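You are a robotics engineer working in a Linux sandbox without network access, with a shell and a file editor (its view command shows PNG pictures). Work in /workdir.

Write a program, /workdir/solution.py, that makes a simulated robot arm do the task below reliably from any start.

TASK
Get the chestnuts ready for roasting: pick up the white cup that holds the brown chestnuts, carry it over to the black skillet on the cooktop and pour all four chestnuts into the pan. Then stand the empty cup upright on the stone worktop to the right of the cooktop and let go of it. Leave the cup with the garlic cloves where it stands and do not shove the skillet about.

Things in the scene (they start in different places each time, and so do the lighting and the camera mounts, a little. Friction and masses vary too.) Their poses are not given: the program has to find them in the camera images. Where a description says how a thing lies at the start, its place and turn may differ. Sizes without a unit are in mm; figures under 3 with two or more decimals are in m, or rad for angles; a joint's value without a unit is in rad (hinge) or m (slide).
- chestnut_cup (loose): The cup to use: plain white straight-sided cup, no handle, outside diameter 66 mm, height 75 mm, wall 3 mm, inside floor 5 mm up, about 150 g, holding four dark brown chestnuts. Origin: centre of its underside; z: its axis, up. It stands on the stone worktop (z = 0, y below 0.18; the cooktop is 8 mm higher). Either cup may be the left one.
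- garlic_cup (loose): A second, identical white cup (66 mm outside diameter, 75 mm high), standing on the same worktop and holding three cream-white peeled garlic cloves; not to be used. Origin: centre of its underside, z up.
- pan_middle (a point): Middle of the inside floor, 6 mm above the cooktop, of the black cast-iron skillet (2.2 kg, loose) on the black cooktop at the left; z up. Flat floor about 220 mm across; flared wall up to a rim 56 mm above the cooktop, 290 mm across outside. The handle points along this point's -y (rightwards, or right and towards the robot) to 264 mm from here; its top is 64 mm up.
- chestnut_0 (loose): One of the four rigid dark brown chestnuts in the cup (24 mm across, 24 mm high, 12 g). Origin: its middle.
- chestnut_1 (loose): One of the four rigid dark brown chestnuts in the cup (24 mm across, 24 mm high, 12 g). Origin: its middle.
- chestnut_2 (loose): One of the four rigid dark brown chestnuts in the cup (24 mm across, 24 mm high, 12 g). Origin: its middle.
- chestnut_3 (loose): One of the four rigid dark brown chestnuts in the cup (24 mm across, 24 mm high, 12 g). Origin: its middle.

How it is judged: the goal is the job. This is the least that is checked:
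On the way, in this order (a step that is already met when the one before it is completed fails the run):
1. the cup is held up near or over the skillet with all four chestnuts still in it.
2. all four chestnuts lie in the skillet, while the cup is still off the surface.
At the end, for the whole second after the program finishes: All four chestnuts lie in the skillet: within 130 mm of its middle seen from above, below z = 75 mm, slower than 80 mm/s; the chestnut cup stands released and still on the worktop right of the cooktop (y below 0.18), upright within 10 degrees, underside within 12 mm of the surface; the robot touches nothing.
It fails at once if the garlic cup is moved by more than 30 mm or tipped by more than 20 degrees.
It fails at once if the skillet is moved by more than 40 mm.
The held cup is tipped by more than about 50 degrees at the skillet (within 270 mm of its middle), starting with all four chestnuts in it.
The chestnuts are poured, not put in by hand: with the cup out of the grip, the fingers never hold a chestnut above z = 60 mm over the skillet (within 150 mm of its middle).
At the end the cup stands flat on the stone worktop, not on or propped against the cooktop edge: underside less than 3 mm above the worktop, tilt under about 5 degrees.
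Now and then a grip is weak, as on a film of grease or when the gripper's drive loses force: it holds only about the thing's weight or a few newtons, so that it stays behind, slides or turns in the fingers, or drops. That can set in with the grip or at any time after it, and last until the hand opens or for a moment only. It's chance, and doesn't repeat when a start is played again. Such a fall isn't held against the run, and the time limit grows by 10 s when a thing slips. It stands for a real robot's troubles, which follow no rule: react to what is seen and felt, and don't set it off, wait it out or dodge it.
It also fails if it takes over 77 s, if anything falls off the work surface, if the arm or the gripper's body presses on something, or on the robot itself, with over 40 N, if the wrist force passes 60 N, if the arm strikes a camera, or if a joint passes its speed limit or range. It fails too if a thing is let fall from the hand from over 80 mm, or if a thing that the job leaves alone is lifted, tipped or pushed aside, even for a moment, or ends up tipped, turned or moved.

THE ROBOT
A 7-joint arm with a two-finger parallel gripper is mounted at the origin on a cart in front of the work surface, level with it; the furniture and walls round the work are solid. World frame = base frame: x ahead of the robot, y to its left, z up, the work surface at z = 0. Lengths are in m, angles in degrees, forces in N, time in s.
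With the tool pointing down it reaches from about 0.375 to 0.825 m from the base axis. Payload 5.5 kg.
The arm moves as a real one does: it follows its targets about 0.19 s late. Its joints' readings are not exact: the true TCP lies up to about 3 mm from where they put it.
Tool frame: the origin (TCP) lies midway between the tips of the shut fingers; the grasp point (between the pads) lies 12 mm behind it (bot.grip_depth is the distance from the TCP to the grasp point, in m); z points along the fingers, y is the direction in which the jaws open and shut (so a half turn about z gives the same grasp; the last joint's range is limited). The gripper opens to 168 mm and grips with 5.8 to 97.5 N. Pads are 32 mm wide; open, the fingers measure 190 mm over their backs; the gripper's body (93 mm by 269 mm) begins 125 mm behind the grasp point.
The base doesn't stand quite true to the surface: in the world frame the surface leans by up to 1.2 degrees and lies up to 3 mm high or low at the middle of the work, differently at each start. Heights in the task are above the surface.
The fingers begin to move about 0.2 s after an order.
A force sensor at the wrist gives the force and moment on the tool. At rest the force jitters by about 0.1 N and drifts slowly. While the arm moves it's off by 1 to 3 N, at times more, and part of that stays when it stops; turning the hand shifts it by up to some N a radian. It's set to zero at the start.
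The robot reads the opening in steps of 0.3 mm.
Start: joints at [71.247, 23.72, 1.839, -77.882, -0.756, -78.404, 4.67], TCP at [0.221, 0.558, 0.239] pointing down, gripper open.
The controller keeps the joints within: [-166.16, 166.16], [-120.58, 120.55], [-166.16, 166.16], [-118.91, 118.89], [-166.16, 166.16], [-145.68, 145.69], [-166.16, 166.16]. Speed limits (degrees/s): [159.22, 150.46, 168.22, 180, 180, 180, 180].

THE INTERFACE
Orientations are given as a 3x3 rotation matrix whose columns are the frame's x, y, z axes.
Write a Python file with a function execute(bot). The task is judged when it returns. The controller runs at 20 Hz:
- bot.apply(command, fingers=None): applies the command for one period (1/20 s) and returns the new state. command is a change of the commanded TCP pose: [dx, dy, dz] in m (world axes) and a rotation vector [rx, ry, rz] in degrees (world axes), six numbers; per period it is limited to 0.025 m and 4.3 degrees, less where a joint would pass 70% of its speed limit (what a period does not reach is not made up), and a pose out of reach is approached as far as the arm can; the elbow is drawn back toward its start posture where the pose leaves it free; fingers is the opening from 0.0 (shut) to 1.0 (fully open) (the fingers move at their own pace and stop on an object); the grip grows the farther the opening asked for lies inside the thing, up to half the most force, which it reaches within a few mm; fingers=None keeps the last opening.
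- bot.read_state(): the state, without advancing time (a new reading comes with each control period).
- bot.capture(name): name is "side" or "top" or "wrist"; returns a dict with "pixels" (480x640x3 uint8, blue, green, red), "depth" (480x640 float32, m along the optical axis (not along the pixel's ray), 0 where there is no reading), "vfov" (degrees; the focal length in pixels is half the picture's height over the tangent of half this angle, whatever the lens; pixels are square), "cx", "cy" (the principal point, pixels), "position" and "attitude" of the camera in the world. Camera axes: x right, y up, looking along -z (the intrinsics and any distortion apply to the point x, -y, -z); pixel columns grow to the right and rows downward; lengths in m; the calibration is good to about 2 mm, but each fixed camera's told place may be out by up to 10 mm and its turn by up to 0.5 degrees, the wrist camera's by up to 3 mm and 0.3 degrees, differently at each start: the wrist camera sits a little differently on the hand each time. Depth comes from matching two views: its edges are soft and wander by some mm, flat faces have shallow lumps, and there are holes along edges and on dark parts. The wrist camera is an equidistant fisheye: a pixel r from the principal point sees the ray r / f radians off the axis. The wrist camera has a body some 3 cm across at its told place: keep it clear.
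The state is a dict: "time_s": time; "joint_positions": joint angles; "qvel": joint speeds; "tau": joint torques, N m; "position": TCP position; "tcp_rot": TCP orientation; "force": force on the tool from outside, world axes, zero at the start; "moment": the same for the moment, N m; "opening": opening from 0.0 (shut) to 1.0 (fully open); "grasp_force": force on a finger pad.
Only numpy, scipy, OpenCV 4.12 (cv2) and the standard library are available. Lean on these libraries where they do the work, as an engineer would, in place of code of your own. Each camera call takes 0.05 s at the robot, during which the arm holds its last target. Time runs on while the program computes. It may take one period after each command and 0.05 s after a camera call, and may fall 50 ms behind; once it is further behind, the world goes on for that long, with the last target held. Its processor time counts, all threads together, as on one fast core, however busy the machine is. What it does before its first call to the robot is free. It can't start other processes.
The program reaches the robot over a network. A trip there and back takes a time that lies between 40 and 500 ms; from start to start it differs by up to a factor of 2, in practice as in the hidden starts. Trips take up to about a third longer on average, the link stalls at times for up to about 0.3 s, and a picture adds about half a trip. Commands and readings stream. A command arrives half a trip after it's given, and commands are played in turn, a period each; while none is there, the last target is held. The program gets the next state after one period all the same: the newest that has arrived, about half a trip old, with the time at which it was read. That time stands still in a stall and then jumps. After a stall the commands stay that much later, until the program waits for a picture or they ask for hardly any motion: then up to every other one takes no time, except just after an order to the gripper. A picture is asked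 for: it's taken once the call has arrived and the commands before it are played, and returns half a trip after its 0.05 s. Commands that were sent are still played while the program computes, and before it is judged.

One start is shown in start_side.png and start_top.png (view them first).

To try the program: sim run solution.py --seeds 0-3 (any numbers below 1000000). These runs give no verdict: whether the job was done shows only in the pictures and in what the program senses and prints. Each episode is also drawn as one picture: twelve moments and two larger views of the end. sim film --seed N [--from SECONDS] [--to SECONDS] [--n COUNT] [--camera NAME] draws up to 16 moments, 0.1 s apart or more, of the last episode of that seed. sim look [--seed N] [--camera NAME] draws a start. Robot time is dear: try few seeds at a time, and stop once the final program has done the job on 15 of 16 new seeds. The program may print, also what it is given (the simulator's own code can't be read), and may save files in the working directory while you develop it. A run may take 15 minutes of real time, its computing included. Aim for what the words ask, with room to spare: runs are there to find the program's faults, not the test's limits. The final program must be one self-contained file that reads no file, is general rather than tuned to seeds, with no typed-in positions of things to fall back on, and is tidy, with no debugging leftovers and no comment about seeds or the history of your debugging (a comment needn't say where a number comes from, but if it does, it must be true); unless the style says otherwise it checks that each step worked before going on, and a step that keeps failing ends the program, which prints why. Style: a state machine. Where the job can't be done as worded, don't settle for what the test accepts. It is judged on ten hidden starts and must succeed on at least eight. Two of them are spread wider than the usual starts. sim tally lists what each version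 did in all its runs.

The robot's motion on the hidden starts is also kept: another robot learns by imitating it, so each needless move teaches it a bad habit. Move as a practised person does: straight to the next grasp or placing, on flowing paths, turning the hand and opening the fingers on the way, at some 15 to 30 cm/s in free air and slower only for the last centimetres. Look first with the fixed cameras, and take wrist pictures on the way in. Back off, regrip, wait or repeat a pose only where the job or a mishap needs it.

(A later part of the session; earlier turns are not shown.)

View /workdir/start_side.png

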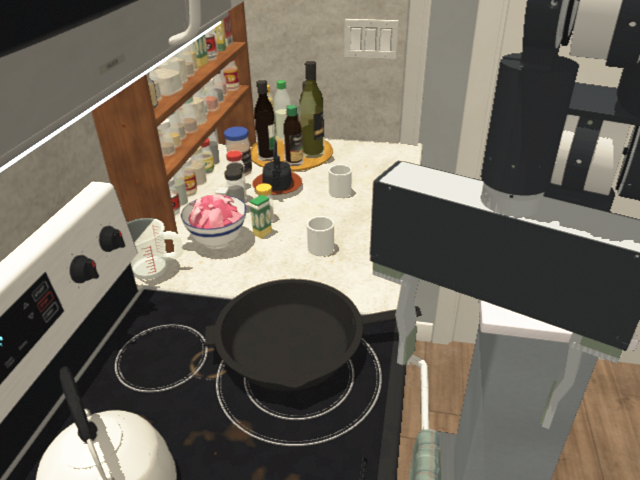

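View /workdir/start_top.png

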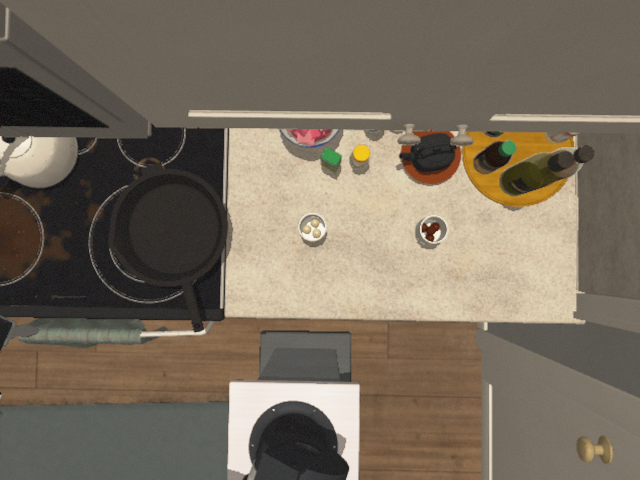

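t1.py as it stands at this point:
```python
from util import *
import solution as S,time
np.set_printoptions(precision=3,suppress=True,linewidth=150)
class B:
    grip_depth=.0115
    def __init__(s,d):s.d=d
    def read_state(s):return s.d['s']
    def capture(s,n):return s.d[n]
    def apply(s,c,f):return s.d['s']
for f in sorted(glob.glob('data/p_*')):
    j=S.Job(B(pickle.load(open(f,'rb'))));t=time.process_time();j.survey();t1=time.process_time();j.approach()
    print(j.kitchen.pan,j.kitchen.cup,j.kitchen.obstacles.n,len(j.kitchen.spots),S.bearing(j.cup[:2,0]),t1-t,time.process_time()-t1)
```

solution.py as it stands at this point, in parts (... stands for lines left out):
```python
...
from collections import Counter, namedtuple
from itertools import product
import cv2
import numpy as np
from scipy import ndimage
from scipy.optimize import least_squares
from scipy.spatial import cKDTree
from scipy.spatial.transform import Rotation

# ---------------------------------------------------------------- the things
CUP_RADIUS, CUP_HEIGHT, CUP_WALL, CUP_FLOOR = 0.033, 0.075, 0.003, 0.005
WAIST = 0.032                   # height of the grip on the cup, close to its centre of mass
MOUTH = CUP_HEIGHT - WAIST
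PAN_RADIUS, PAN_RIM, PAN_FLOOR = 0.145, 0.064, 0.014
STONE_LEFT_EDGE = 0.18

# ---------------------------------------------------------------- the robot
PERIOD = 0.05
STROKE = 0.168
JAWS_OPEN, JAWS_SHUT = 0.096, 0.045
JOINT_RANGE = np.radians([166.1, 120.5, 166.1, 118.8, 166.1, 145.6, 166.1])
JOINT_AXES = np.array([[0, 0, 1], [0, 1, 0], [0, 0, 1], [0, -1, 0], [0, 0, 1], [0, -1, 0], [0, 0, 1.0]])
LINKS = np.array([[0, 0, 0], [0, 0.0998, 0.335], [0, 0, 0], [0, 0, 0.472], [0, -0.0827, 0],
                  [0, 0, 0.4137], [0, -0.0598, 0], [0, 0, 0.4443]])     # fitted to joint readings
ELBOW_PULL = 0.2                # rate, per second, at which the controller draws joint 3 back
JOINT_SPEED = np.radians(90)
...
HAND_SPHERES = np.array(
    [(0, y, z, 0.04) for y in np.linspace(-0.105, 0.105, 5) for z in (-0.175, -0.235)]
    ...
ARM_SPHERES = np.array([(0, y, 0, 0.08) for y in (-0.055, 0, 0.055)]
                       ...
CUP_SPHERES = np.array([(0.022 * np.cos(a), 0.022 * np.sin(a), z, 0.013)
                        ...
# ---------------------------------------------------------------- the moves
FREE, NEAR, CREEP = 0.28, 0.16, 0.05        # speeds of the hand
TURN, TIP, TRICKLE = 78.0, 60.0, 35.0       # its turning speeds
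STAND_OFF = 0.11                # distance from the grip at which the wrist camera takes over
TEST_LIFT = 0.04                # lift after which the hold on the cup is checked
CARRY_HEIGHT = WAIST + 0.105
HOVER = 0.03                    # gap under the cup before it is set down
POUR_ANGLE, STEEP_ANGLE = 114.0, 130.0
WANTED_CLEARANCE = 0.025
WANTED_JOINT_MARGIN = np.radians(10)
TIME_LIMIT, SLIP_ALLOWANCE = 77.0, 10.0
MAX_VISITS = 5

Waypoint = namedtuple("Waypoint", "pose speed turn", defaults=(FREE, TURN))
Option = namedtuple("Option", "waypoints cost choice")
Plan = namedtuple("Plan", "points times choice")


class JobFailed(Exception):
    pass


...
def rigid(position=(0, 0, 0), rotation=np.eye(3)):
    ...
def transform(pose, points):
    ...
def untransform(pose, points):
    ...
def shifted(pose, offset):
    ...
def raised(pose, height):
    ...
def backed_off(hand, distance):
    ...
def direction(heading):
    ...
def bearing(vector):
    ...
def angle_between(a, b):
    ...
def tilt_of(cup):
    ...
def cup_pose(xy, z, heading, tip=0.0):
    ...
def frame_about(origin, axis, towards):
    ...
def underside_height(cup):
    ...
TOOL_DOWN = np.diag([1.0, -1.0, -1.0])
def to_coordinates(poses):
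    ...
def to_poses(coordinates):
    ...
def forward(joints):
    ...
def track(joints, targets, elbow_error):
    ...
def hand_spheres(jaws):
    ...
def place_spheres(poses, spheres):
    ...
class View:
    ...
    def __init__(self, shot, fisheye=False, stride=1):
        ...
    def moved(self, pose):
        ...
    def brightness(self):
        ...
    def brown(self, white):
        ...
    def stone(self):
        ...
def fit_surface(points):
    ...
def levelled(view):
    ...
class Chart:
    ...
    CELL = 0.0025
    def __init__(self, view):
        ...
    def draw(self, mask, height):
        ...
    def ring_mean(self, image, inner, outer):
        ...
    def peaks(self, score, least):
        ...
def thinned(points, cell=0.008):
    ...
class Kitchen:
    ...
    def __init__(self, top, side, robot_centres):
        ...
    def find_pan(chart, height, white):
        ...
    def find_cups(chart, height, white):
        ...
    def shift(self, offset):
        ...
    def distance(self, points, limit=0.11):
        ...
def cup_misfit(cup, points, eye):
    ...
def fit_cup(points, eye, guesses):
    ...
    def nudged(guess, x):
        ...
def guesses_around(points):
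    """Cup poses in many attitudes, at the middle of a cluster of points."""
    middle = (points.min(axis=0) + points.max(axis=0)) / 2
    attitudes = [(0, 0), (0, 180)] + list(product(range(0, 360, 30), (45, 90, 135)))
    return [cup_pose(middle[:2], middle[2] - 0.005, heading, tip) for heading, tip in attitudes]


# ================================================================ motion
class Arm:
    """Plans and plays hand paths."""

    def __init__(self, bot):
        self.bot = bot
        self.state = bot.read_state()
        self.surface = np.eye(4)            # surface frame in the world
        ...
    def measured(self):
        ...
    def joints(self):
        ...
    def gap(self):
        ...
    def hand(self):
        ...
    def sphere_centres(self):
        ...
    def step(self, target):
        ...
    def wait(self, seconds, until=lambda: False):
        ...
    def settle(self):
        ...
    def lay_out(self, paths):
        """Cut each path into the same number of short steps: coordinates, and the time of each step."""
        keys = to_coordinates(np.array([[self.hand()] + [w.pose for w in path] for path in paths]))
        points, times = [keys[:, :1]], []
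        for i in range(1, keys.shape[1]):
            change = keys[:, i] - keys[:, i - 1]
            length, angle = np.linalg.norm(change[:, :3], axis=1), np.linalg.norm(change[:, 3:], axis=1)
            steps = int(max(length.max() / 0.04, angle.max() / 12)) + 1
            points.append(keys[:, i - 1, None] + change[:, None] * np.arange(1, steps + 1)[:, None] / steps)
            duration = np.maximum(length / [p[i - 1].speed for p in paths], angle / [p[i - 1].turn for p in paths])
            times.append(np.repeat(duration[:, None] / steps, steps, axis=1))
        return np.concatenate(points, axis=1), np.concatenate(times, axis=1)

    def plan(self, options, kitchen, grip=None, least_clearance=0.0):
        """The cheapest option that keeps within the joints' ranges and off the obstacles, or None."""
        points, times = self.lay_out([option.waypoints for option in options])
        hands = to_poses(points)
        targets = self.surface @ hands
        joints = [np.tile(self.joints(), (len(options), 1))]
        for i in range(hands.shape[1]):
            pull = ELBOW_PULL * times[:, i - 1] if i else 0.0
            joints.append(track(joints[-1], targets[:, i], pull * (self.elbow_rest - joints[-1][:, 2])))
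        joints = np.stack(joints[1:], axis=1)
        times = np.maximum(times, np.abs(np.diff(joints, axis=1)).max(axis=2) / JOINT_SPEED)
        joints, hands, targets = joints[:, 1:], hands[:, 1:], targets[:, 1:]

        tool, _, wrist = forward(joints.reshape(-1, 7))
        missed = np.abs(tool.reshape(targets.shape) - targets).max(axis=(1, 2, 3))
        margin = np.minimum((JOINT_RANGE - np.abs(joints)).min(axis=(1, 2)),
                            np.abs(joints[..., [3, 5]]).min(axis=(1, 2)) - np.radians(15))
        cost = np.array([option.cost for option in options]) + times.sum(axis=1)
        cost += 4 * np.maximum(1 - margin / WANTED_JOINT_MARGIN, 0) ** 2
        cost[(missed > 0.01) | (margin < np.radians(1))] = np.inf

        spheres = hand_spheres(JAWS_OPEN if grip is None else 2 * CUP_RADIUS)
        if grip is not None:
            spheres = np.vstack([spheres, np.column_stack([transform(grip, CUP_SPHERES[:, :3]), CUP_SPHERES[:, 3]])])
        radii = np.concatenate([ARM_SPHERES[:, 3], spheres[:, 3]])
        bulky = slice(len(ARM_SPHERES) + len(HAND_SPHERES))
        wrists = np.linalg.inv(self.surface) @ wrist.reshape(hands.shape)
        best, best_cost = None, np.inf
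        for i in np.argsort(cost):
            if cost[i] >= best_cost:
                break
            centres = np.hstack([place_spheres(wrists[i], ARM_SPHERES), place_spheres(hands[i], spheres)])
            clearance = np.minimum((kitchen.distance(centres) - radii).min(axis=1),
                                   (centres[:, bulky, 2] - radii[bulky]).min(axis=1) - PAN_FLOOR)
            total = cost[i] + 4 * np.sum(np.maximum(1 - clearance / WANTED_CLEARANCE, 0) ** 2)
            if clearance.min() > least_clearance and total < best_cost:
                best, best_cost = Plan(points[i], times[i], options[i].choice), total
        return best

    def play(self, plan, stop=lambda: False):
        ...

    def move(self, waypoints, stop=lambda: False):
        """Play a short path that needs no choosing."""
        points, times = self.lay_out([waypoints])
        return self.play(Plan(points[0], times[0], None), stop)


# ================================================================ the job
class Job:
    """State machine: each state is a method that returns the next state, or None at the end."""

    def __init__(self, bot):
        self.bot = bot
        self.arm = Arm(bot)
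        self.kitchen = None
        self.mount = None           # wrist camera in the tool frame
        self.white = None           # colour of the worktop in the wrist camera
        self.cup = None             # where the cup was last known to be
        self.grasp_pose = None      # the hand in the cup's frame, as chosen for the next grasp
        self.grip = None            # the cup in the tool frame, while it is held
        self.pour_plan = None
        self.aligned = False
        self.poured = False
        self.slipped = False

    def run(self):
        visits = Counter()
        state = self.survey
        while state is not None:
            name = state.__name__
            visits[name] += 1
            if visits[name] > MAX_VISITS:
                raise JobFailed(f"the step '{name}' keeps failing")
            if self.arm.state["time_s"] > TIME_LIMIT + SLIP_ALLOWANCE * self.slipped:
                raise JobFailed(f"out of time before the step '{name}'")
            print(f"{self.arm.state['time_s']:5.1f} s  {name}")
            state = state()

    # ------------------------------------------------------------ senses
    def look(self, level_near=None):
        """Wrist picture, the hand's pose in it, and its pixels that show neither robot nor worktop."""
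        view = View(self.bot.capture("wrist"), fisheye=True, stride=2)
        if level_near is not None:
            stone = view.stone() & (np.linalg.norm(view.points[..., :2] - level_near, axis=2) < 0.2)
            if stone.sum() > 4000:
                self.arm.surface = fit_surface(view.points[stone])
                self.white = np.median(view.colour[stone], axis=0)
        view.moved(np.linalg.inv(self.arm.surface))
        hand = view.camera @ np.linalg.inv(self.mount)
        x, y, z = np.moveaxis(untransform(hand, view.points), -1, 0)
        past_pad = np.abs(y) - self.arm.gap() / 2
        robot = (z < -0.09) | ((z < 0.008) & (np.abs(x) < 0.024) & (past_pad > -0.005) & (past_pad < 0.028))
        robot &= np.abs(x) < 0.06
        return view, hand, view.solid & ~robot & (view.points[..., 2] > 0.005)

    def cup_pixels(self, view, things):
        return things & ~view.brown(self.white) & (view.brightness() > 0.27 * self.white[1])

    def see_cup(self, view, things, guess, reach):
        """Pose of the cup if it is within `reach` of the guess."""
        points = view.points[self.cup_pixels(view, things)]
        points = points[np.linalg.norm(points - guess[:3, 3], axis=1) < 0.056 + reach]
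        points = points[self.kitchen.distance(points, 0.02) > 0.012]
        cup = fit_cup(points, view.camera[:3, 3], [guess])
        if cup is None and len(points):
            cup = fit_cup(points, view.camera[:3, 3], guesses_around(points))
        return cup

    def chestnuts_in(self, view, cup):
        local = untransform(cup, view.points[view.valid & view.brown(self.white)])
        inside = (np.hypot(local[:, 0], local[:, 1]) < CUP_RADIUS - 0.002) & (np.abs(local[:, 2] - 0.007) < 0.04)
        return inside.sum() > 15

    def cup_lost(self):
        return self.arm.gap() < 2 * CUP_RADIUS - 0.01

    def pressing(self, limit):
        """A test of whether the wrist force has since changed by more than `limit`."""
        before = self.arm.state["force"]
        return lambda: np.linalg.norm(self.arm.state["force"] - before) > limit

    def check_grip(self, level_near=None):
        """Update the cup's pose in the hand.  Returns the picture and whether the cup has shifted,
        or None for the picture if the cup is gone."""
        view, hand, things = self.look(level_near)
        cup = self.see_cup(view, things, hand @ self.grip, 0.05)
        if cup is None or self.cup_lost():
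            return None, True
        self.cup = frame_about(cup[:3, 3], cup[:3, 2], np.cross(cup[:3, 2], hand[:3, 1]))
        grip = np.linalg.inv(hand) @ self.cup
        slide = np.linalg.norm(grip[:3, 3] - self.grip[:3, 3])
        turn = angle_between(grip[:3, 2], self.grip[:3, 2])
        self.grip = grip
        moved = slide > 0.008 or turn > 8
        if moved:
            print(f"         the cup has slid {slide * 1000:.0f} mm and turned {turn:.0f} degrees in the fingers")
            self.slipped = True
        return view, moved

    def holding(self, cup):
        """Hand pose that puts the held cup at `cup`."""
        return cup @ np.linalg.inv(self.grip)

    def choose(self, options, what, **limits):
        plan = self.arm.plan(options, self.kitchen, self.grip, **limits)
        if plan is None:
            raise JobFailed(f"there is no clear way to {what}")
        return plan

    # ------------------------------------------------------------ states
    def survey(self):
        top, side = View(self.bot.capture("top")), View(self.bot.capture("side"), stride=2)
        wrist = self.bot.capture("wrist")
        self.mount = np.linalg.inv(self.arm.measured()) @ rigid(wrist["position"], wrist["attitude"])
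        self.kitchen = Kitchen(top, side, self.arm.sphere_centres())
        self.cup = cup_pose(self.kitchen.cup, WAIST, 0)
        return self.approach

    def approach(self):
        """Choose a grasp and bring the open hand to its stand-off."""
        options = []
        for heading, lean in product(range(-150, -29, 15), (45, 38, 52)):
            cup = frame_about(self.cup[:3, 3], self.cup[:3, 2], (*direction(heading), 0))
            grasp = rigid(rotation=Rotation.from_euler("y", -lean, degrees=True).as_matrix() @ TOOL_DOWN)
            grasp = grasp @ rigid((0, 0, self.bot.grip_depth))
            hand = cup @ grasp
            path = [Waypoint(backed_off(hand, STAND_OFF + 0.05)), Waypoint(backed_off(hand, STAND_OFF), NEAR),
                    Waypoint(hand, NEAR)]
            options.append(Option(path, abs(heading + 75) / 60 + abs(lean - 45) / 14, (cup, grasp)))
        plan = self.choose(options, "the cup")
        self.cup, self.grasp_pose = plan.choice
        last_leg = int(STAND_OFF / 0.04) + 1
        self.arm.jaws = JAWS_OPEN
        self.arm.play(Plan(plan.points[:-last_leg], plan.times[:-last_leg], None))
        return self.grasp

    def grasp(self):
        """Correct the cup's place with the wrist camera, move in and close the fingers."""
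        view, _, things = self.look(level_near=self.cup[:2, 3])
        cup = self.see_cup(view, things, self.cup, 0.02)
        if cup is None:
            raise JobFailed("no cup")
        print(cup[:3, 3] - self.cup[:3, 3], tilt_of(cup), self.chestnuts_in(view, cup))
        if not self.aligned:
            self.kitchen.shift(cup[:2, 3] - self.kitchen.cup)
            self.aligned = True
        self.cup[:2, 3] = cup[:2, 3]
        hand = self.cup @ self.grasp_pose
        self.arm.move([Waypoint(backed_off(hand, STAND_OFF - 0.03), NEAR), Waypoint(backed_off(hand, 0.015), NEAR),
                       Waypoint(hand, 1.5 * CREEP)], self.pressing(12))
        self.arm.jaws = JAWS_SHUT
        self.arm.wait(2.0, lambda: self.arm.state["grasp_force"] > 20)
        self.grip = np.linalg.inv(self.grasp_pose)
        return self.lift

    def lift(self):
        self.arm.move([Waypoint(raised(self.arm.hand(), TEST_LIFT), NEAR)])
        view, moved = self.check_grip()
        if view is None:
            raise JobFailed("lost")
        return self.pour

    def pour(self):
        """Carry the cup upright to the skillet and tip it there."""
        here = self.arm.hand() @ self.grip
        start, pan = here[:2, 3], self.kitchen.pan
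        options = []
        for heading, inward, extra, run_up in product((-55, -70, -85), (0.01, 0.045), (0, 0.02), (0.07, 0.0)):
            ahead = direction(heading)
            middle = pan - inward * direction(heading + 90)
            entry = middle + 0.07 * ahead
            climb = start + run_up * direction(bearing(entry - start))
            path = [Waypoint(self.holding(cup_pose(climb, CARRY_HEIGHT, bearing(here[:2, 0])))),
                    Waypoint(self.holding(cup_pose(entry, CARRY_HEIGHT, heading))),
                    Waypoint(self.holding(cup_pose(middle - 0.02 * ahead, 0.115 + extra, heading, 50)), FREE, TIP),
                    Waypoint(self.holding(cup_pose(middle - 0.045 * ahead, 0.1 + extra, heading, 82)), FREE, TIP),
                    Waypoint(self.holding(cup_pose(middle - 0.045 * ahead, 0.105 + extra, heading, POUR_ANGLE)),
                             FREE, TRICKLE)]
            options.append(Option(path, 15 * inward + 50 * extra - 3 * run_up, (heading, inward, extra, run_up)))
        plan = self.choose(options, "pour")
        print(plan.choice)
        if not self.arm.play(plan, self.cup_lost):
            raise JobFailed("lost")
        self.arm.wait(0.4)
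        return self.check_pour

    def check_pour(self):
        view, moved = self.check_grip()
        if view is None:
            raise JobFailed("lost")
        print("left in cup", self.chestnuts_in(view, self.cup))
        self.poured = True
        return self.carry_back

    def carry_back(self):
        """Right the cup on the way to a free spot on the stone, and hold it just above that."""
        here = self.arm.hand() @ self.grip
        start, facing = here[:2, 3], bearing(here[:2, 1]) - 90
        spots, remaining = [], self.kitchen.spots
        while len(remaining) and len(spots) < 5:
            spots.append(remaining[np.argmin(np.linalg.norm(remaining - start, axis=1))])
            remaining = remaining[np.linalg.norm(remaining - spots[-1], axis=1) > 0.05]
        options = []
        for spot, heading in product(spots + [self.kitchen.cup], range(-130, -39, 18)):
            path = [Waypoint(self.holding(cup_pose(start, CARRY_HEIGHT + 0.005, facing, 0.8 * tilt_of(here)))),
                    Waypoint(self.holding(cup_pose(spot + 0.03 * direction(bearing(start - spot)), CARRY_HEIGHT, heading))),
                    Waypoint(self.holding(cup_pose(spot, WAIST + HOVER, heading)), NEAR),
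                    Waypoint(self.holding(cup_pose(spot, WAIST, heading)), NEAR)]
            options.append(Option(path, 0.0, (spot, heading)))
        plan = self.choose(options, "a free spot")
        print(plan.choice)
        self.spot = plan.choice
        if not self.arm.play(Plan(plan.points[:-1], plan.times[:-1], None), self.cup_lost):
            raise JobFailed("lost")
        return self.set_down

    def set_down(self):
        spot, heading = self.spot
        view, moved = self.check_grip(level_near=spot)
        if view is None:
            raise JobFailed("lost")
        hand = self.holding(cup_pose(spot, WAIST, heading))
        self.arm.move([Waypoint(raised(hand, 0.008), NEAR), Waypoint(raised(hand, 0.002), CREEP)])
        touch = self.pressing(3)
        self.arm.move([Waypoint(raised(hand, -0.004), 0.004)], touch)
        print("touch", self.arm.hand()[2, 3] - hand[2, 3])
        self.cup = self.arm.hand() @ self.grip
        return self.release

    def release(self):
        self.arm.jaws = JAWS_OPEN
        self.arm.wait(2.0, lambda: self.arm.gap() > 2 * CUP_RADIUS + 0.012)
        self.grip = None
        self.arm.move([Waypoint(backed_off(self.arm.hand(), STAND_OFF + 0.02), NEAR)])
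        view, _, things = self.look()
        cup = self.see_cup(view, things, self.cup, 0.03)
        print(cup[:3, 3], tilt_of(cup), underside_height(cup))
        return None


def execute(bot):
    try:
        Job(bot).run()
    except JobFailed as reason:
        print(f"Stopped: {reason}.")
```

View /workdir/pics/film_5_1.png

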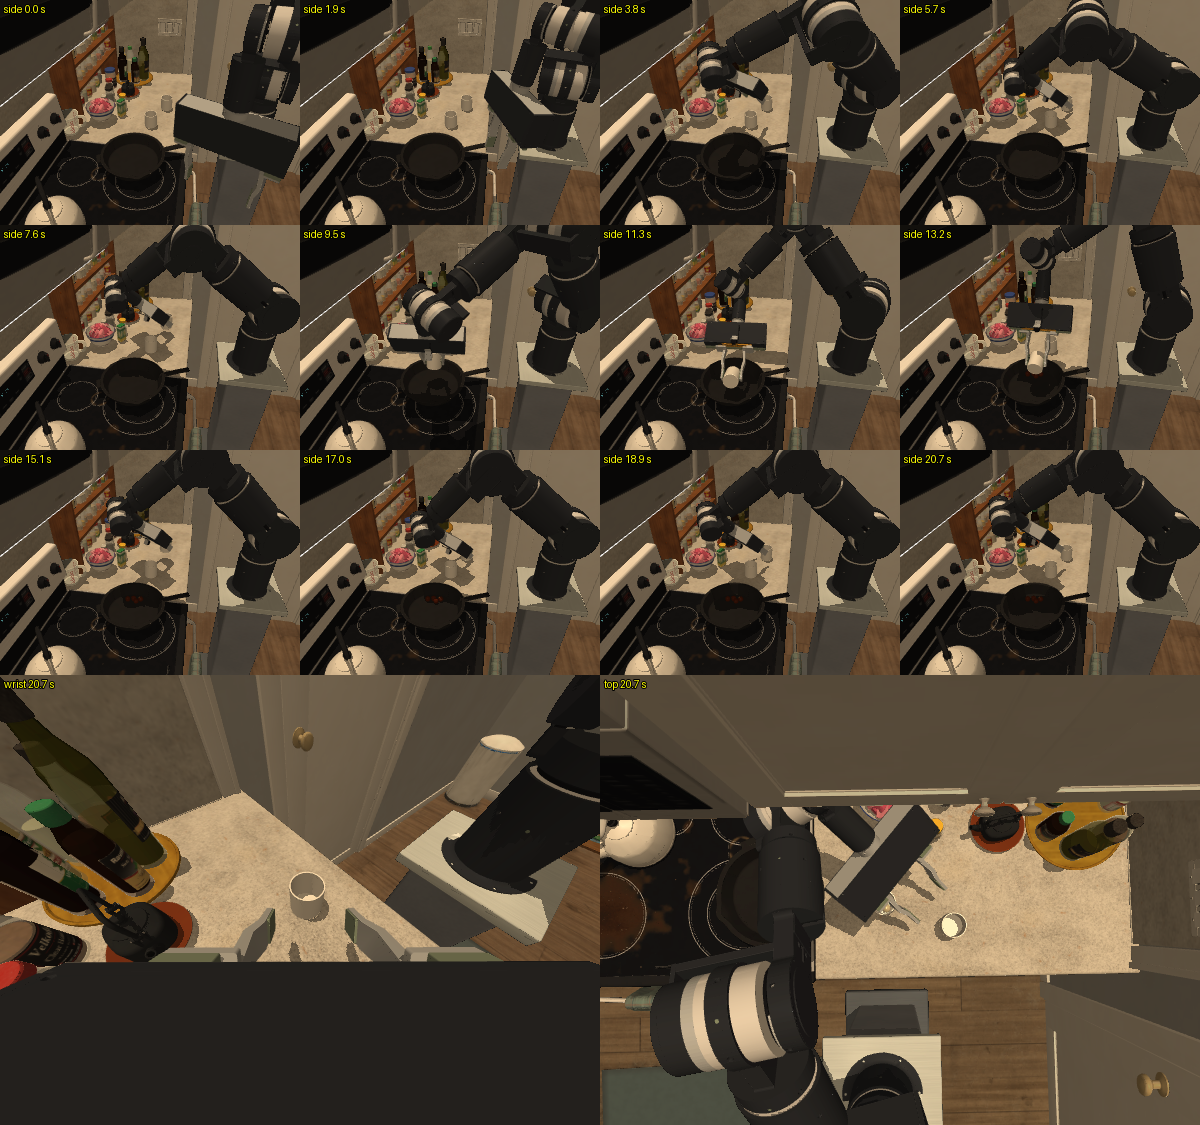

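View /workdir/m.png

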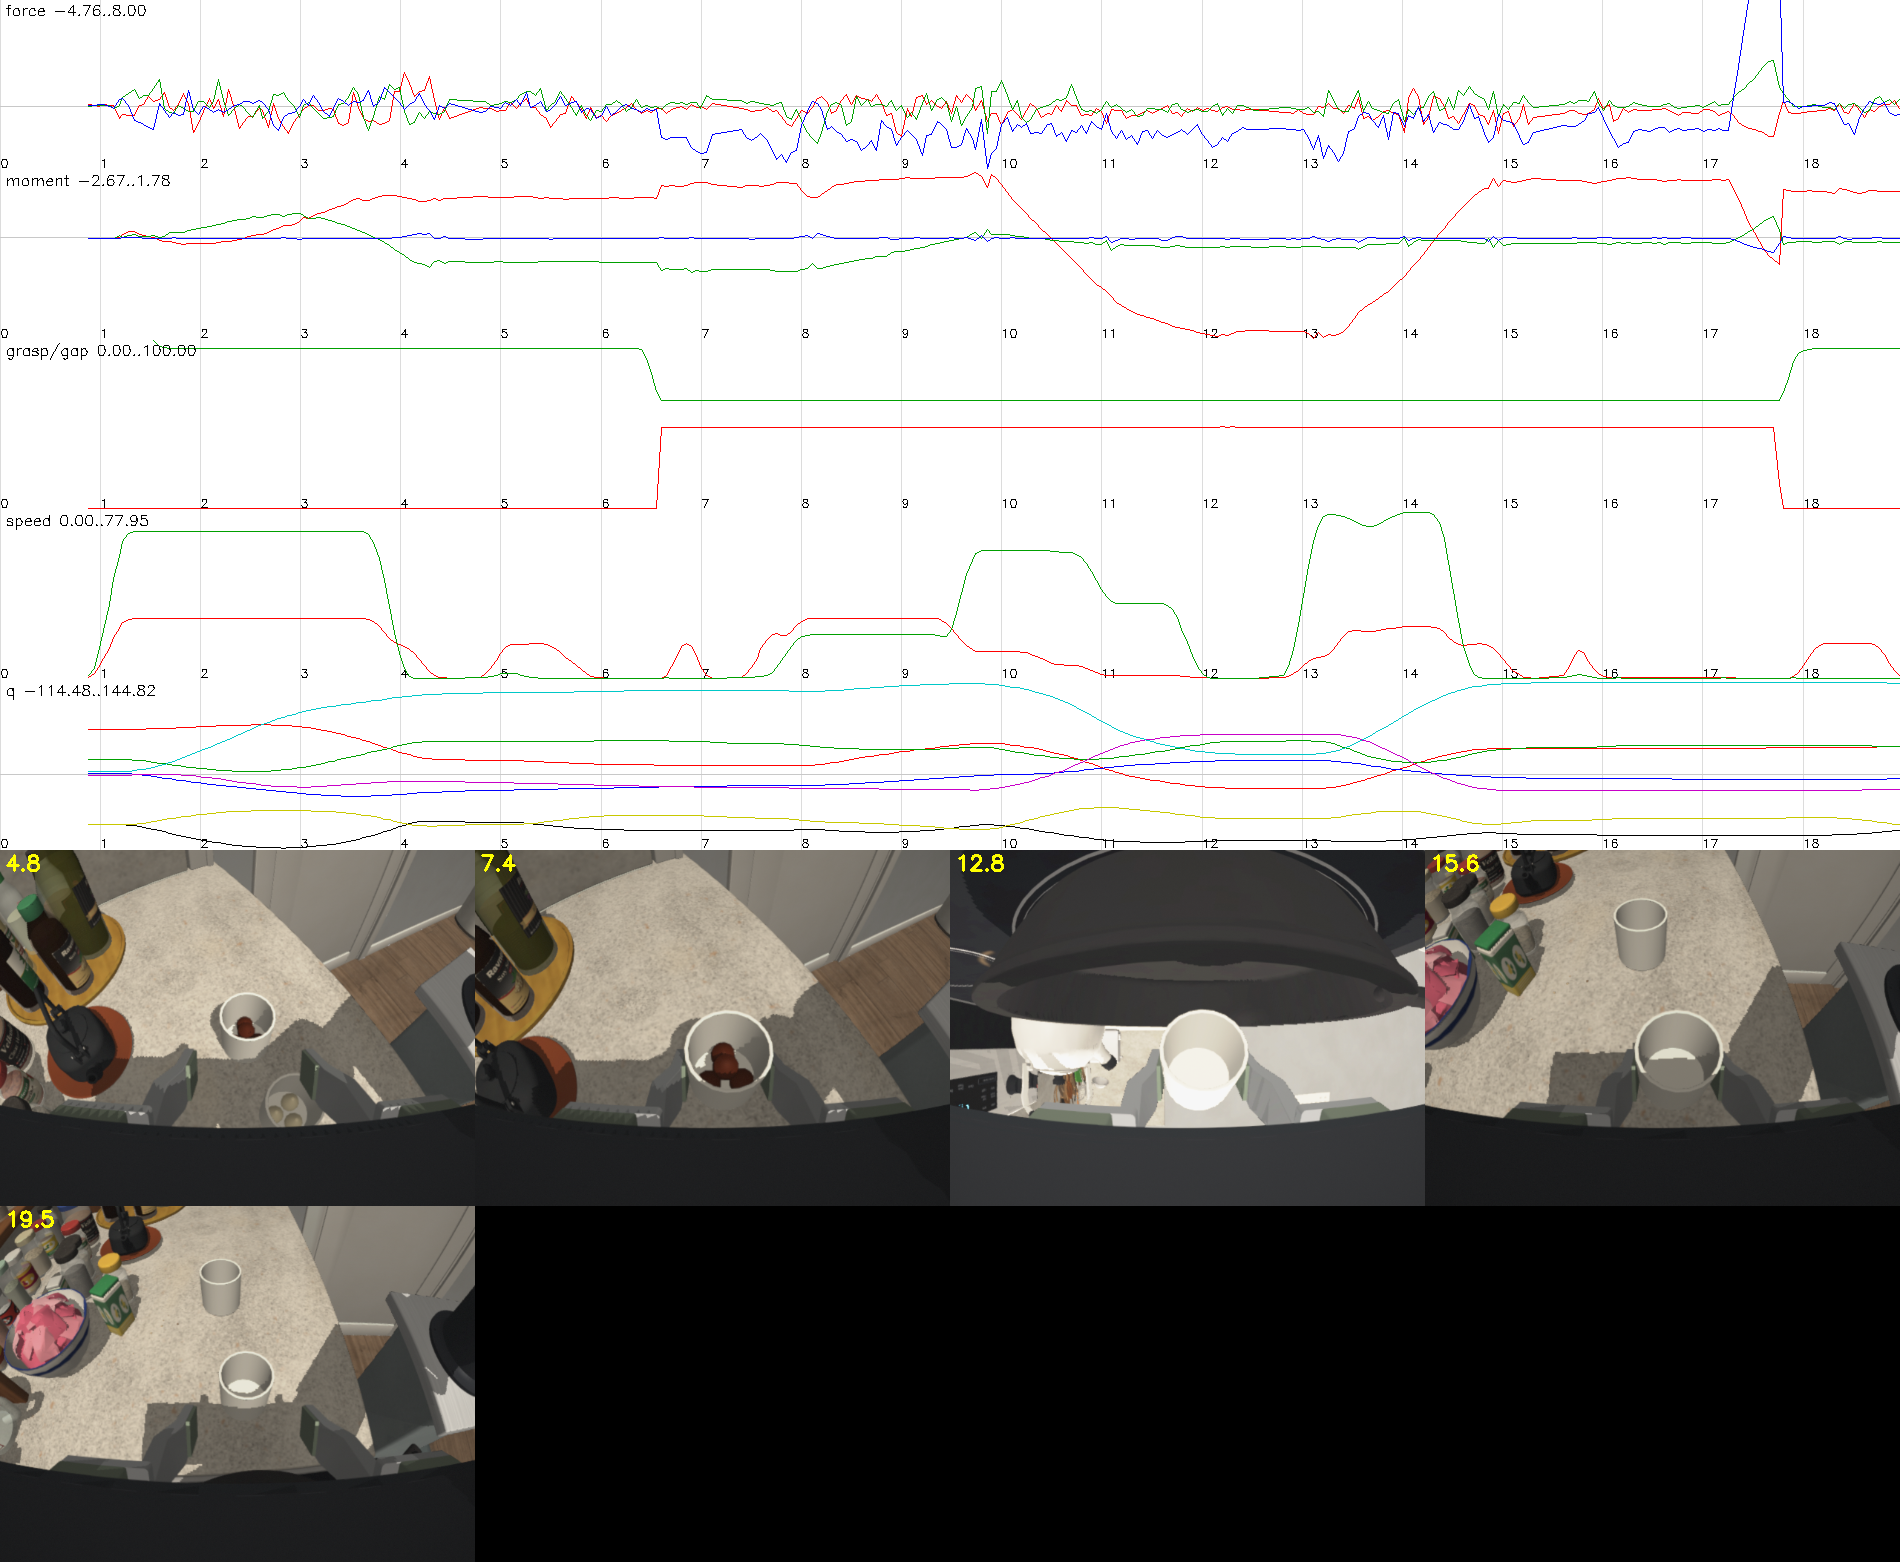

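```bash
cd /workdir; python3 - <<'E'
s=open('solution.py').read()
i=s.index('# ================================================================ the job')
s=s[:i]+'''# ================================================================ the job
def grasp_options(cup, grip_depth):
    """Ways of taking a cup that stands, lies or is upside down, as (cup frame, hand in it, cost).

    The lean is the angle between the hand and the cup's mouth.  Beyond MOST_LEAN the cup cannot be
    stood up in one go, and has to be laid down and taken again."""
    origin, axis, tilt = cup[:3, 3], cup[:3, 2], tilt_of(cup)
    if tilt < 45:
        ways = [((*direction(heading), 0), lean, 0, abs(heading + 85) / 60 + abs(lean - 45) / 14)
                for heading, lean in product(range(-160, -39, 15), (45, 38, 52))]
    elif tilt > 135:
        ways = [((*direction(heading), 0), 140, 0, 0) for heading in range(-160, 30, 15)]
    else:
        ways = [(Rotation.from_rotvec(roll * axis, degrees=True).apply((0, 0, -1)), lean, flip,
                 abs(roll) / 15 + abs(lean - 45) / 14 + 10 * (lean > MOST_LEAN) + flip / 30)
                for roll, lean, flip in product((0, -15, 15, -30, 30), (45, 58, 90), (0, 180))]
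    return [(frame_about(origin, axis, towards),
             rigid(rotation=Rotation.from_euler("YZ", (-lean, flip), degrees=True).as_matrix() @ TOOL_DOWN)
             @ rigid((0, 0, grip_depth)), cost) for towards, lean, flip, cost in ways]


def attitude_of(cup):
    """Heading and tip of a held cup, as `cup_pose` takes them."""
    heading = bearing(cup[:2, 1]) - 90
    return heading, np.degrees(np.arctan2(cup[:2, 2] @ direction(heading), cup[2, 2]))


class Job:
    """State machine: each state is a method that returns the next state, or None at the end.

    survey > approach > grasp > lift > pour > check_pour > carry_back > set_down > release > verify
    A cup that shifts in the fingers is set down and gripped again; a lost one goes to find_cup."""

    def __init__(self, bot):
        self.bot = bot
        self.arm = Arm(bot)
        self.kitchen = None
        self.mount = None           # wrist camera in the tool frame
        self.white = None           # colour of the worktop in the wrist camera
        self.cup = None             # where the cup was last known to be
        self.grasp_pose = None      # the hand in the cup's frame, as chosen for the grasp
        self.grip = None            # the cup in the tool frame, while it is held
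        self.goal = None            # the pose in which the cup is to be set down
        self.pour_angle = POUR_ANGLE
        self.aligned = False        # whether the top camera's error has been taken out
        self.emptied = False
        self.slipped = False

    def run(self):
        visits = Counter()
        state = self.survey
        while state is not None:
            name = state.__name__
            visits[name] += 1
            if visits[name] > MAX_VISITS:
                raise JobFailed(f"the step '{name}' keeps failing")
            if self.arm.state["time_s"] > TIME_LIMIT + SLIP_ALLOWANCE * self.slipped:
                raise JobFailed(f"time ran out before the step '{name}'")
            state = state()

    def report(self, message):
        print(f"{self.arm.state['time_s']:5.1f} s: {message}")

    # ------------------------------------------------------------ senses
    def look(self, level_near=None):
        """Wrist picture, the hand's pose in it, and the points in it that may belong to the cup."""
        view = View(self.bot.capture("wrist"), fisheye=True, stride=2)
        if level_near is not None and level_near[1] < STONE_LEFT_EDGE:
            stone = view.stone() & (np.linalg.norm(view.points[..., :2] - level_near, axis=2) < 0.2)
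            if stone.sum() > 3000:
                self.arm.surface = fit_surface(view.points[stone])
                self.white = np.median(view.colour[stone], axis=0)
        if self.white is None:
            raise JobFailed("the wrist camera does not see the worktop")
        view.moved(np.linalg.inv(self.arm.surface))
        hand = view.camera @ np.linalg.inv(self.mount)

        points = view.points[view.solid & ~view.brown(self.white) & (view.brightness() > 0.25 * self.white[1])]
        x, y, z = untransform(hand, points).T
        past_pad = np.abs(y) - self.arm.gap() / 2
        fingers = (z < 0.008) & (np.abs(x) < 0.024) & (past_pad > -0.005) & (past_pad < 0.028)
        robot = fingers | ((z < -0.09) & (np.abs(x) < 0.06))
        ground = np.where(points[:, 1] < STONE_LEFT_EDGE, 0.005, PAN_FLOOR + 0.008)
        return view, hand, points[~robot & (points[:, 2] > ground)]

    def see_cup(self, view, points, guess, reach):
        """Pose of the cup if it is within `reach` of the guess."""
        points = points[np.linalg.norm(points - guess[:3, 3], axis=1) < CUP_REACH + reach]
        points = points[self.kitchen.distance(points, 0.02) > 0.012]
        cup = fit_cup(points, view.camera[:3, 3], [guess])
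        if cup is None and len(points):
            cup = fit_cup(points, view.camera[:3, 3], guesses_around(points))
        return cup

    def search_cup(self, view, points):
        """Pose of the cup anywhere in the picture, among the things that were not there at the start."""
        points = points[(points[:, 2] > 0.025) & (points[:, 2] < 0.13) & (points[:, 0] > 0.28)
                        & (np.linalg.norm(points[:, :2] - self.cup[:2, 3], axis=1) < 0.4)]
        points = points[self.kitchen.distance(points, 0.03) > 0.018]
        for _ in range(3):
            if len(points) == 0:
                break
            crowds = cKDTree(points).query_ball_point(points[::10], CUP_REACH)
            crowd = points[max(crowds, key=len)]
            near = np.linalg.norm(points - crowd.mean(axis=0), axis=1) < CUP_REACH + 0.02
            cup = fit_cup(points[near], view.camera[:3, 3], guesses_around(points[near]))
            if cup is not None:
                return cup
            points = points[~near]
        return None

    def chestnuts_in(self, view, cup):
        local = untransform(cup, view.points[view.valid & view.brown(self.white)])
        inside = ((np.hypot(local[:, 0], local[:, 1]) < CUP_RADIUS - CUP_WALL)
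                  & (local[:, 2] > CUP_FLOOR - WAIST) & (local[:, 2] < MOUTH))
        return inside.sum() > 15

    def cup_lost(self):
        return self.arm.gap() < 2 * CUP_RADIUS - 0.01

    def grip_weak(self):
        return self.arm.state["grasp_force"] < FIRM_GRIP

    def pressing(self, limit):
        """A test of whether the wrist force has since changed by more than `limit`."""
        before = self.arm.state["force"]
        return lambda: np.linalg.norm(self.arm.state["force"] - before) > limit

    def check_grip(self, level_near=None):
        """Measure how the cup sits in the hand: the picture (None if the cup is gone), and whether it has shifted."""
        view, hand, points = self.look(level_near)
        cup = self.see_cup(view, points, hand @ self.grip, 0.04)
        if cup is None or self.cup_lost():
            return None, True
        outward = np.cross(cup[:3, 2], hand[:3, 1])
        self.cup = frame_about(cup[:3, 3], cup[:3, 2], outward * np.copysign(1, outward @ hand[:3, 2]))
        grip = np.linalg.inv(hand) @ self.cup
        slide = np.linalg.norm(grip[:3, 3] - self.grip[:3, 3])
        turn = angle_between(grip[:3, 2], self.grip[:3, 2])
        self.grip = grip
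        has_shifted = slide > 0.008 or turn > 8
        if has_shifted:
            self.slipped = True
            self.report(f"the cup has slid {slide * 1000:.0f} mm and turned {turn:.0f} degrees in the fingers")
        return view, has_shifted

    # ------------------------------------------------------------ helpers for the moves
    def holding(self, xy, z, heading, tip=0.0):
        """Hand pose that puts the held cup in the given pose."""
        return cup_pose(xy, z, heading, tip) @ np.linalg.inv(self.grip)

    def lean(self):
        return angle_between(self.grip[:3, 2], (0, 0, -1))

    def over_pan(self, cup):
        return np.linalg.norm(cup[:2, 3] - self.kitchen.pan) < PAN_RADIUS + CUP_RADIUS

    def choose(self, what, *families):
        """Plan from the first family of options that has a way."""
        for family in families:
            plan = self.arm.plan(list(family), self.kitchen, self.grip)
            if plan is not None:
                return plan
        raise JobFailed(f"there is no clear way to {what}")

    def pour_options(self, headings):
        here = self.arm.hand() @ self.grip
        start, (facing, tip) = here[:2, 3], attitude_of(here)
        tip = min(tip, SAFE_TIP)
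        for heading, inward, extra, run_up in product(headings, (0.01, 0.045), (0, 0.02), (0.07, 0.0)):
            ahead = direction(heading)
            middle = self.kitchen.pan - inward * direction(heading + 90)
            entry, spout = middle + 0.07 * ahead, middle - 0.045 * ahead
            climb = start + run_up * direction(bearing(entry - start)) * (not self.over_pan(here))
            path = [Waypoint(self.holding(climb, CARRY_HEIGHT, facing, tip)),
                    Waypoint(self.holding(entry, CARRY_HEIGHT, heading, tip)),
                    Waypoint(self.holding(middle - 0.02 * ahead, 0.115 + extra, heading, max(tip, 50)), FREE, TIP),
                    Waypoint(self.holding(spout, 0.1 + extra, heading, 82), FREE, TIP),
                    Waypoint(self.holding(spout, 0.105 + extra, heading, self.pour_angle), FREE, TRICKLE)]
            yield Option(path, 15 * inward + 50 * extra - 3 * run_up, None)

    def place_options(self, headings, count):
        """Ways to the nearest free spots, where the cup is stood up or, if the grip forbids that, laid down."""
        here = self.arm.hand() @ self.grip
        start, (facing, tip) = here[:2, 3], attitude_of(here)
        final_tip, final_height = (0, WAIST) if self.lean() < MOST_LEAN else (90, CUP_RADIUS)
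        spots, remaining = [], self.kitchen.spots
        while len(remaining) and len(spots) < count:
            spots.append(remaining[np.argmin(np.linalg.norm(remaining - start, axis=1))])
            remaining = remaining[np.linalg.norm(remaining - spots[-1], axis=1) > 0.05]
        for spot, heading in product(spots + [self.kitchen.cup], headings):
            crest = spot + 0.03 * direction(bearing(start - spot))
            path = [Waypoint(self.holding(start, CARRY_HEIGHT + 0.005, facing, 0.8 * tip + 0.2 * final_tip)),
                    Waypoint(self.holding(crest, CARRY_HEIGHT, heading, final_tip)),
                    Waypoint(self.holding(spot, final_height + HOVER, heading, final_tip), NEAR),
                    Waypoint(self.holding(spot, final_height, heading, final_tip), NEAR)]
            yield Option(path, 0.0, cup_pose(spot, final_height, heading, final_tip))

    # ------------------------------------------------------------ states
    def survey(self):
        """Find the skillet, the cups and the obstacles with the fixed cameras."""
        top, side = View(self.bot.capture("top")), View(self.bot.capture("side"), stride=2)
        wrist = self.bot.capture("wrist")
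        self.mount = np.linalg.inv(self.arm.measured()) @ rigid(wrist["position"], wrist["attitude"])
        self.kitchen = Kitchen(top, side, self.arm.sphere_centres())
        self.cup = cup_pose(self.kitchen.cup, WAIST, 0)
        return self.approach

    def approach(self):
        """Choose a grasp and bring the open hand to its stand-off."""
        self.arm.jaws = JAWS_TIGHT if self.over_pan(self.cup) else JAWS_OPEN
        run_in = 0.05 if np.linalg.norm(self.arm.hand()[:3, 3] - self.cup[:3, 3]) > 0.2 else 0.0
        options = []
        for cup, grasp_pose, cost in grasp_options(self.cup, self.bot.grip_depth):
            hand = cup @ grasp_pose
            path = [Waypoint(backed_off(hand, STAND_OFF + run_in)), Waypoint(backed_off(hand, STAND_OFF), NEAR),
                    Waypoint(hand, NEAR)]
            options.append(Option(path, cost, (cup, grasp_pose)))
        plan = self.choose("the cup", options)
        self.cup, self.grasp_pose = plan.choice
        self.arm.play(without_last_leg(plan))
        return self.grasp

    def grasp(self):
        """Correct the cup's pose with the wrist camera, move in and close the fingers."""
        view, _, points = self.look(level_near=self.cup[:2, 3])
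        cup = self.see_cup(view, points, self.cup, 0.03)
        if cup is None:
            return self.find_cup
        if not self.aligned:
            if not self.chestnuts_in(view, cup):
                raise JobFailed("the wrist camera shows no chestnuts in the chosen cup")
            self.kitchen.shift(cup[:2, 3] - self.kitchen.cup)
            self.aligned = True
        if angle_between(cup[:3, 2], self.cup[:3, 2]) > 15 or np.linalg.norm(cup[:3, 3] - self.cup[:3, 3]) > 0.04:
            self.cup = cup
            return self.approach
        self.cup = frame_about(cup[:3, 3], cup[:3, 2] if tilt_of(cup) > 6 else np.array([0, 0, 1.0]), self.cup[:3, 0])

        hand = self.cup @ self.grasp_pose
        distance = -untransform(hand, self.arm.hand()[:3, 3])[2]
        path = [Waypoint(backed_off(hand, 0.7 * distance), NEAR), Waypoint(backed_off(hand, 0.14 * distance), NEAR),
                Waypoint(hand, 1.5 * CREEP)]
        if not self.arm.move(path, self.pressing(12)):
            self.report("the fingers met something on the way in")
            self.arm.move([Waypoint(backed_off(self.arm.hand(), STAND_OFF), NEAR)])
            return self.find_cup
        self.arm.jaws = JAWS_SHUT
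        self.arm.wait(1.5, lambda: not self.grip_weak())
        self.grip = np.linalg.inv(self.grasp_pose)
        if self.grip_weak() or abs(self.arm.gap() - 2 * CUP_RADIUS) > 0.008:
            self.report("the fingers have no firm hold on the cup")
            return self.release
        return self.lift

    def lift(self):
        """Raise the cup a little and see that it has come along."""
        stood_on_stone = tilt_of(self.cup) < 6 and self.cup[1, 3] < STONE_LEFT_EDGE - CUP_RADIUS
        self.goal = self.cup
        self.arm.move([Waypoint(raised(self.arm.hand(), TEST_LIFT), NEAR)])
        view, has_shifted = self.check_grip()
        if view is None:
            return self.find_cup
        if has_shifted or self.grip_weak():
            self.report("the grip is weak; putting the cup down to take it again")
            return self.set_down
        if not stood_on_stone and not self.emptied:
            return self.pour if self.lean() < 100 else self.carry_back
        return self.carry_back if self.emptied else self.pour

    def pour(self):
        """Carry the cup to the skillet and tip it there."""
        plan = self.choose("pour", self.pour_options((-55, -70, -85)), self.pour_options(range(-180, 180, 30)))
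        if not self.arm.play(plan, self.cup_lost) or self.arm.wait(0.3, self.cup_lost):
            return self.find_cup
        return self.check_pour

    def check_pour(self):
        """Look into the tipped cup; tip it further if chestnuts are left, or take it anew if it has turned."""
        view, _ = self.check_grip()
        if view is None:
            return self.find_cup
        if tilt_of(self.cup) < 95:
            self.emptied = False
            return self.carry_back
        if not self.chestnuts_in(view, self.cup):
            self.emptied = True
            return self.carry_back
        self.report("chestnuts are left in the cup; tipping it further")
        heading, _ = attitude_of(self.cup)
        xy, z = self.cup[:2, 3], self.cup[2, 3]
        options = [Option([Waypoint(self.holding(xy, z, heading, 95)),
                           Waypoint(self.holding(xy, z + extra, heading, STEEP_ANGLE))], 50 * extra, None)
                   for extra in (0.0, 0.02, 0.04, 0.06)]
        if not self.arm.play(self.choose("tip the cup further", options), self.cup_lost):
            return self.find_cup
        self.arm.wait(0.3)
        return self.check_pour

    def carry_back(self):
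        """Right the cup on the way to a free spot on the stone, and hold it just above that."""
        plan = self.choose("a free spot", self.place_options(range(-140, -49, 18), 5),
                           self.place_options(range(-180, 180, 30), 10))
        self.goal = plan.choice
        if not self.arm.play(without_last_leg(plan), self.cup_lost):
            return self.find_cup
        return self.set_down

    def set_down(self):
        """Lower the cup, as it is seen to sit in the hand, until the wrist feels it land."""
        view, _ = self.check_grip(level_near=self.goal[:2, 3])
        if view is None:
            return self.find_cup
        if self.cup[2, 3] - self.goal[2, 3] < 0.003:
            return self.release
        goal = frame_about(self.goal[:3, 3], self.goal[:3, 2], self.cup[:3, 0])
        hand = goal @ np.linalg.inv(self.grip)
        if angle_between(goal[:3, 2], self.cup[:3, 2]) > 8:
            level = raised(hand, HOVER)
            self.arm.play(self.choose("right the cup", [Option([Waypoint(level, NEAR, TIP)], 0.0, None)]))
            return self.set_down
        landed = self.pressing(5)
        self.arm.move([Waypoint(raised(hand, 0.008), NEAR), Waypoint(raised(hand, 0.0015), CREEP),
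                       Waypoint(raised(hand, -0.0005), 0.008)], landed)
        for _ in range(3):
            if self.arm.wait(0.4, lambda: landed() or self.cup_lost()):
                break
            self.arm.step(raised(self.arm.command, -0.001))
        self.cup = goal
        return self.release

    def release(self):
        """Open the hand, and either grip the full cup again or draw back from it."""
        self.arm.jaws = JAWS_TIGHT if self.over_pan(self.cup) else JAWS_OPEN
        if not self.arm.wait(2.0, lambda: self.arm.gap() > 2 * CUP_RADIUS + 0.008):
            return self.release
        self.grip = None
        unfinished = not self.emptied or tilt_of(self.cup) > 6 or self.over_pan(self.cup)
        offset = np.linalg.inv(self.arm.hand()) @ self.cup @ self.grasp_pose
        if unfinished and Rotation.from_matrix(offset[:3, :3]).magnitude() < np.radians(12) and tilt_of(self.cup) < 6:
            return self.grasp
        self.arm.move([Waypoint(backed_off(self.arm.hand(), STAND_OFF), NEAR)])
        return self.verify

    def verify(self):
        """See how the released cup has come to rest."""
        view, _, points = self.look()
        cup = self.see_cup(view, points, self.cup, 0.03)
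        return self.find_cup if cup is None else self.take_stock(view, cup)

    def find_cup(self):
        """Rise to where the wrist camera overlooks the place at which the cup was lost."""
        if self.grip is not None:
            self.slipped = True
            self.report("the cup has dropped out of the hand")
            self.cup = np.linalg.inv(self.arm.surface) @ self.arm.measured() @ self.grip
            self.grip = None
        self.arm.jaws = JAWS_OPEN
        up = raised(self.arm.hand(), np.clip(0.17 - self.arm.hand()[2, 3], 0, 0.1))
        for distance, lean in ((0.2, 35), (0.3, 50)):
            options = []
            for heading in range(-150, -14, 15):
                hand = cup_pose(self.cup[:2, 3], WAIST, heading, -lean) @ rigid(rotation=TOOL_DOWN)
                options.append(Option([Waypoint(up), Waypoint(backed_off(hand, distance))], 0.0, None))
            self.arm.play(self.choose("look for the cup", options))
            view, _, points = self.look()
            cup = self.search_cup(view, points)
            if cup is not None:
                return self.take_stock(view, cup)
            up = self.arm.hand()
        raise JobFailed("the cup is nowhere to be seen")

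    def take_stock(self, view, cup):
        """The state that follows from how the loose cup is found."""
        self.cup = cup
        if self.chestnuts_in(view, cup):
            self.emptied = False
        self.report(f"the cup is at ({cup[0, 3]:.3f}, {cup[1, 3]:.3f}), tilted {tilt_of(cup):.0f} degrees, "
                    f"{underside_height(cup) * 1000:.0f} mm above the worktop")
        stands = tilt_of(cup) < 5 and underside_height(cup) < 0.004 and cup[1, 3] < STONE_LEFT_EDGE - CUP_RADIUS
        return self.finish if stands and self.emptied else self.approach

    def finish(self):
        self.bot.capture("side")
        self.bot.capture("top")
        return None


def execute(bot):
    try:
        Job(bot).run()
    except JobFailed as reason:
        print(f"Stopped: {reason}.")
'''
s=s.replace("JAWS_OPEN, JAWS_SHUT = 0.096, 0.045","JAWS_OPEN, JAWS_TIGHT, JAWS_SHUT = 0.096, 0.08, 0.045\nFIRM_GRIP = 20.0")
s=s.replace("MOUTH = CUP_HEIGHT - WAIST\n","MOUTH = CUP_HEIGHT - WAIST\nCUP_REACH = np.hypot(MOUTH, CUP_RADIUS)\n")
s=s.replace("POUR_ANGLE, STEEP_ANGLE = 114.0, 130.0","SAFE_TIP, POUR_ANGLE, STEEP_ANGLE = 65.0, 114.0, 128.0\nMOST_LEAN = 64.0                # between hand and cup, if the cup is to be stood up")
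s=s.replace('"points times choice"','"points times last_leg choice"')
s=s.replace("return np.concatenate(points, axis=1), np.concatenate(times, axis=1)","return np.concatenate(points, axis=1), np.concatenate(times, axis=1), steps")
s=s.replace('coordinates, and the time of each step."""','their coordinates,\n        their durations, and how many of them lead to the last waypoint."""')
s=s.replace("points, times = self.lay_out([option","points, times, last_leg = self.lay_out([option").replace("Plan(points[i], times[i], options","Plan(points[i], times[i], last_leg, options")
s=s.replace("points, times = self.lay_out([waypoints])","points, times, last_leg = self.lay_out([waypoints])").replace("Plan(points[0], times[0], None)","Plan(points[0], times[0], last_leg, None)")
s=s.replace("class Arm:",'''def without_last_leg(plan):
    return plan._replace(points=plan.points[:-plan.last_leg], times=plan.times[:-plan.last_leg])


class Arm:''')
s=s.replace("hand_spheres(JAWS_OPEN if grip is None","hand_spheres(self.jaws if grip is None")
open('solution.py','w').write(s)
w=open('wrap.py').read()
w+='''
def _trace(name):
    f=getattr(Job,name)
    def g(self):
        print('[%s %.1f]'%(name,self.arm.state['time_s']),end=' '); self.bot.job=self; self.bot.st=name; self.bot.n0=len(self.bot.log); return f(self)
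    g.__name__=name; setattr(Job,name,g)
for _n in 'approach grasp lift pour check_pour carry_back set_down release verify find_cup finish'.split(): _trace(_n)
'''
open('wrap.py','w').write(w)
E
python3 t1.py; cat solution.py wrap.py > dev.py; sim run dev.py --seeds 3-8
```

```text
[0.535 0.295] [ 0.438 -0.18 ] 20214 207 -130.0 0.630024358 0.1270919530000003
[0.503 0.295] [ 0.498 -0.075] 18770 219 -115.0 0.474780569 0.0959039960000001
seed 3: ran (18.72 s, 0.18 s of it while the program computed)
  peaks (forces smoothed over 0.04 s; joint_speed as a share of its limit): {'wrist_N': 21.55, 'joint_speed': 0.51}
  printed:
    [approach 0.0] [grasp 3.9] [lift 5.8] [pour 6.2] [check_pour 10.8] [carry_back 10.8] [set_down 13.7] [release 15.3] [verify 16.8]  16.8 s: the cup is at (0.482, 0.085), tilted 0 degrees, 0 mm above the worktop
    [finish 16.8] data/r_2169440.pkl
seed 4: ran (18.88 s, 0.16 s of it while the program computed)
  peaks (forces smoothed over 0.04 s; joint_speed as a share of its limit): {'wrist_N': 11.27, 'joint_speed': 0.5}
  printed:
    [approach 0.0] [grasp 4.0] [lift 6.0] [pour 6.5] [check_pour 11.2] [carry_back 11.2] [set_down 14.1] [release 15.7] [verify 17.1]  17.1 s: the cup is at (0.405, 0.031), tilted 0 degrees, 0 mm above the worktop
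    [finish 17.1] data/r_2169468.pkl
seed 5: ran (18.96 s, 0.13 s of it while the program computed)
  peaks (forces smoothed over 0.04 s; joint_speed as a share of its limit): {'wrist_N': 17.88, 'joint_speed': 0.51}
  printed:
    [approach 0.0] [grasp 3.9] [lift 5.9] [pour 6.4] [check_pour 10.7] [carry_back 10.7] [set_down 13.7] [release 15.4] [verify 16.9]  16.9 s: the cup is at (0.434, -0.002), tilted 0 degrees, 0 mm above the worktop
    [finish 16.9] data/r_2169467.pkl
seed 6: ran (20.47 s, 0.1 s of it while the program computed)
  peaks (forces smoothed over 0.04 s; joint_speed as a share of its limit): {'wrist_N': 17.64, 'joint_speed': 0.49}
  printed:
    [approach 0.0] [grasp 4.5] [lift 6.6] [pour 7.1] [check_pour 12.2] [carry_back 12.2] [set_down 15.2] [release 16.8] [verify 18.2]  18.2 s: the cup is at (0.536, 0.078), tilted 0 degrees, 0 mm above the worktop
    [finish 18.2] data/r_2169560.pkl
seed 7: ran (19.99 s, 0.24 s of it while the program computed)
  peaks (forces smoothed over 0.04 s; joint_speed as a share of its limit): {'wrist_N': 19.06, 'joint_speed': 0.51}
  printed:
    [approach 0.0] [grasp 4.5] [lift 6.4] [pour 6.9] [check_pour 12.1] [carry_back 12.1] [set_down 15.1] [release 16.6] [verify 18.0]  18.0 s: the cup is at (0.455, 0.076), tilted 0 degrees, 0 mm above the worktop
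    [finish 18.0] data/r_2170373.pkl
seed 8: ran (19.23 s, 0.19 s of it while the program computed)
  peaks (forces smoothed over 0.04 s; joint_speed as a share of its limit): {'wrist_N': 16.01, 'joint_speed': 0.51}
  printed:
    [approach 0.0] [grasp 3.9] [lift 6.0] [pour 6.5] [check_pour 11.1] [carry_back 11.1] [set_down 14.0] [release 15.7] [verify 17.1]  17.1 s: the cup is at (0.460, 0.080), tilted 0 degrees, 0 mm above the worktop
    [finish 17.1] data/r_2170525.pkl
seed 3 drawn, picture: /workdir/pics/film_11_3.png
seed 4 drawn, picture: /workdir/pics/film_11_4.png
seed 5 drawn, picture: /workdir/pics/film_11_5.png
seed 6 drawn, picture: /workdir/pics/film_11_6.png
seed 7 drawn, picture: /workdir/pics/film_11_7.png
seed 8 drawn, picture: /workdir/pics/film_11_8.png
6 run
```

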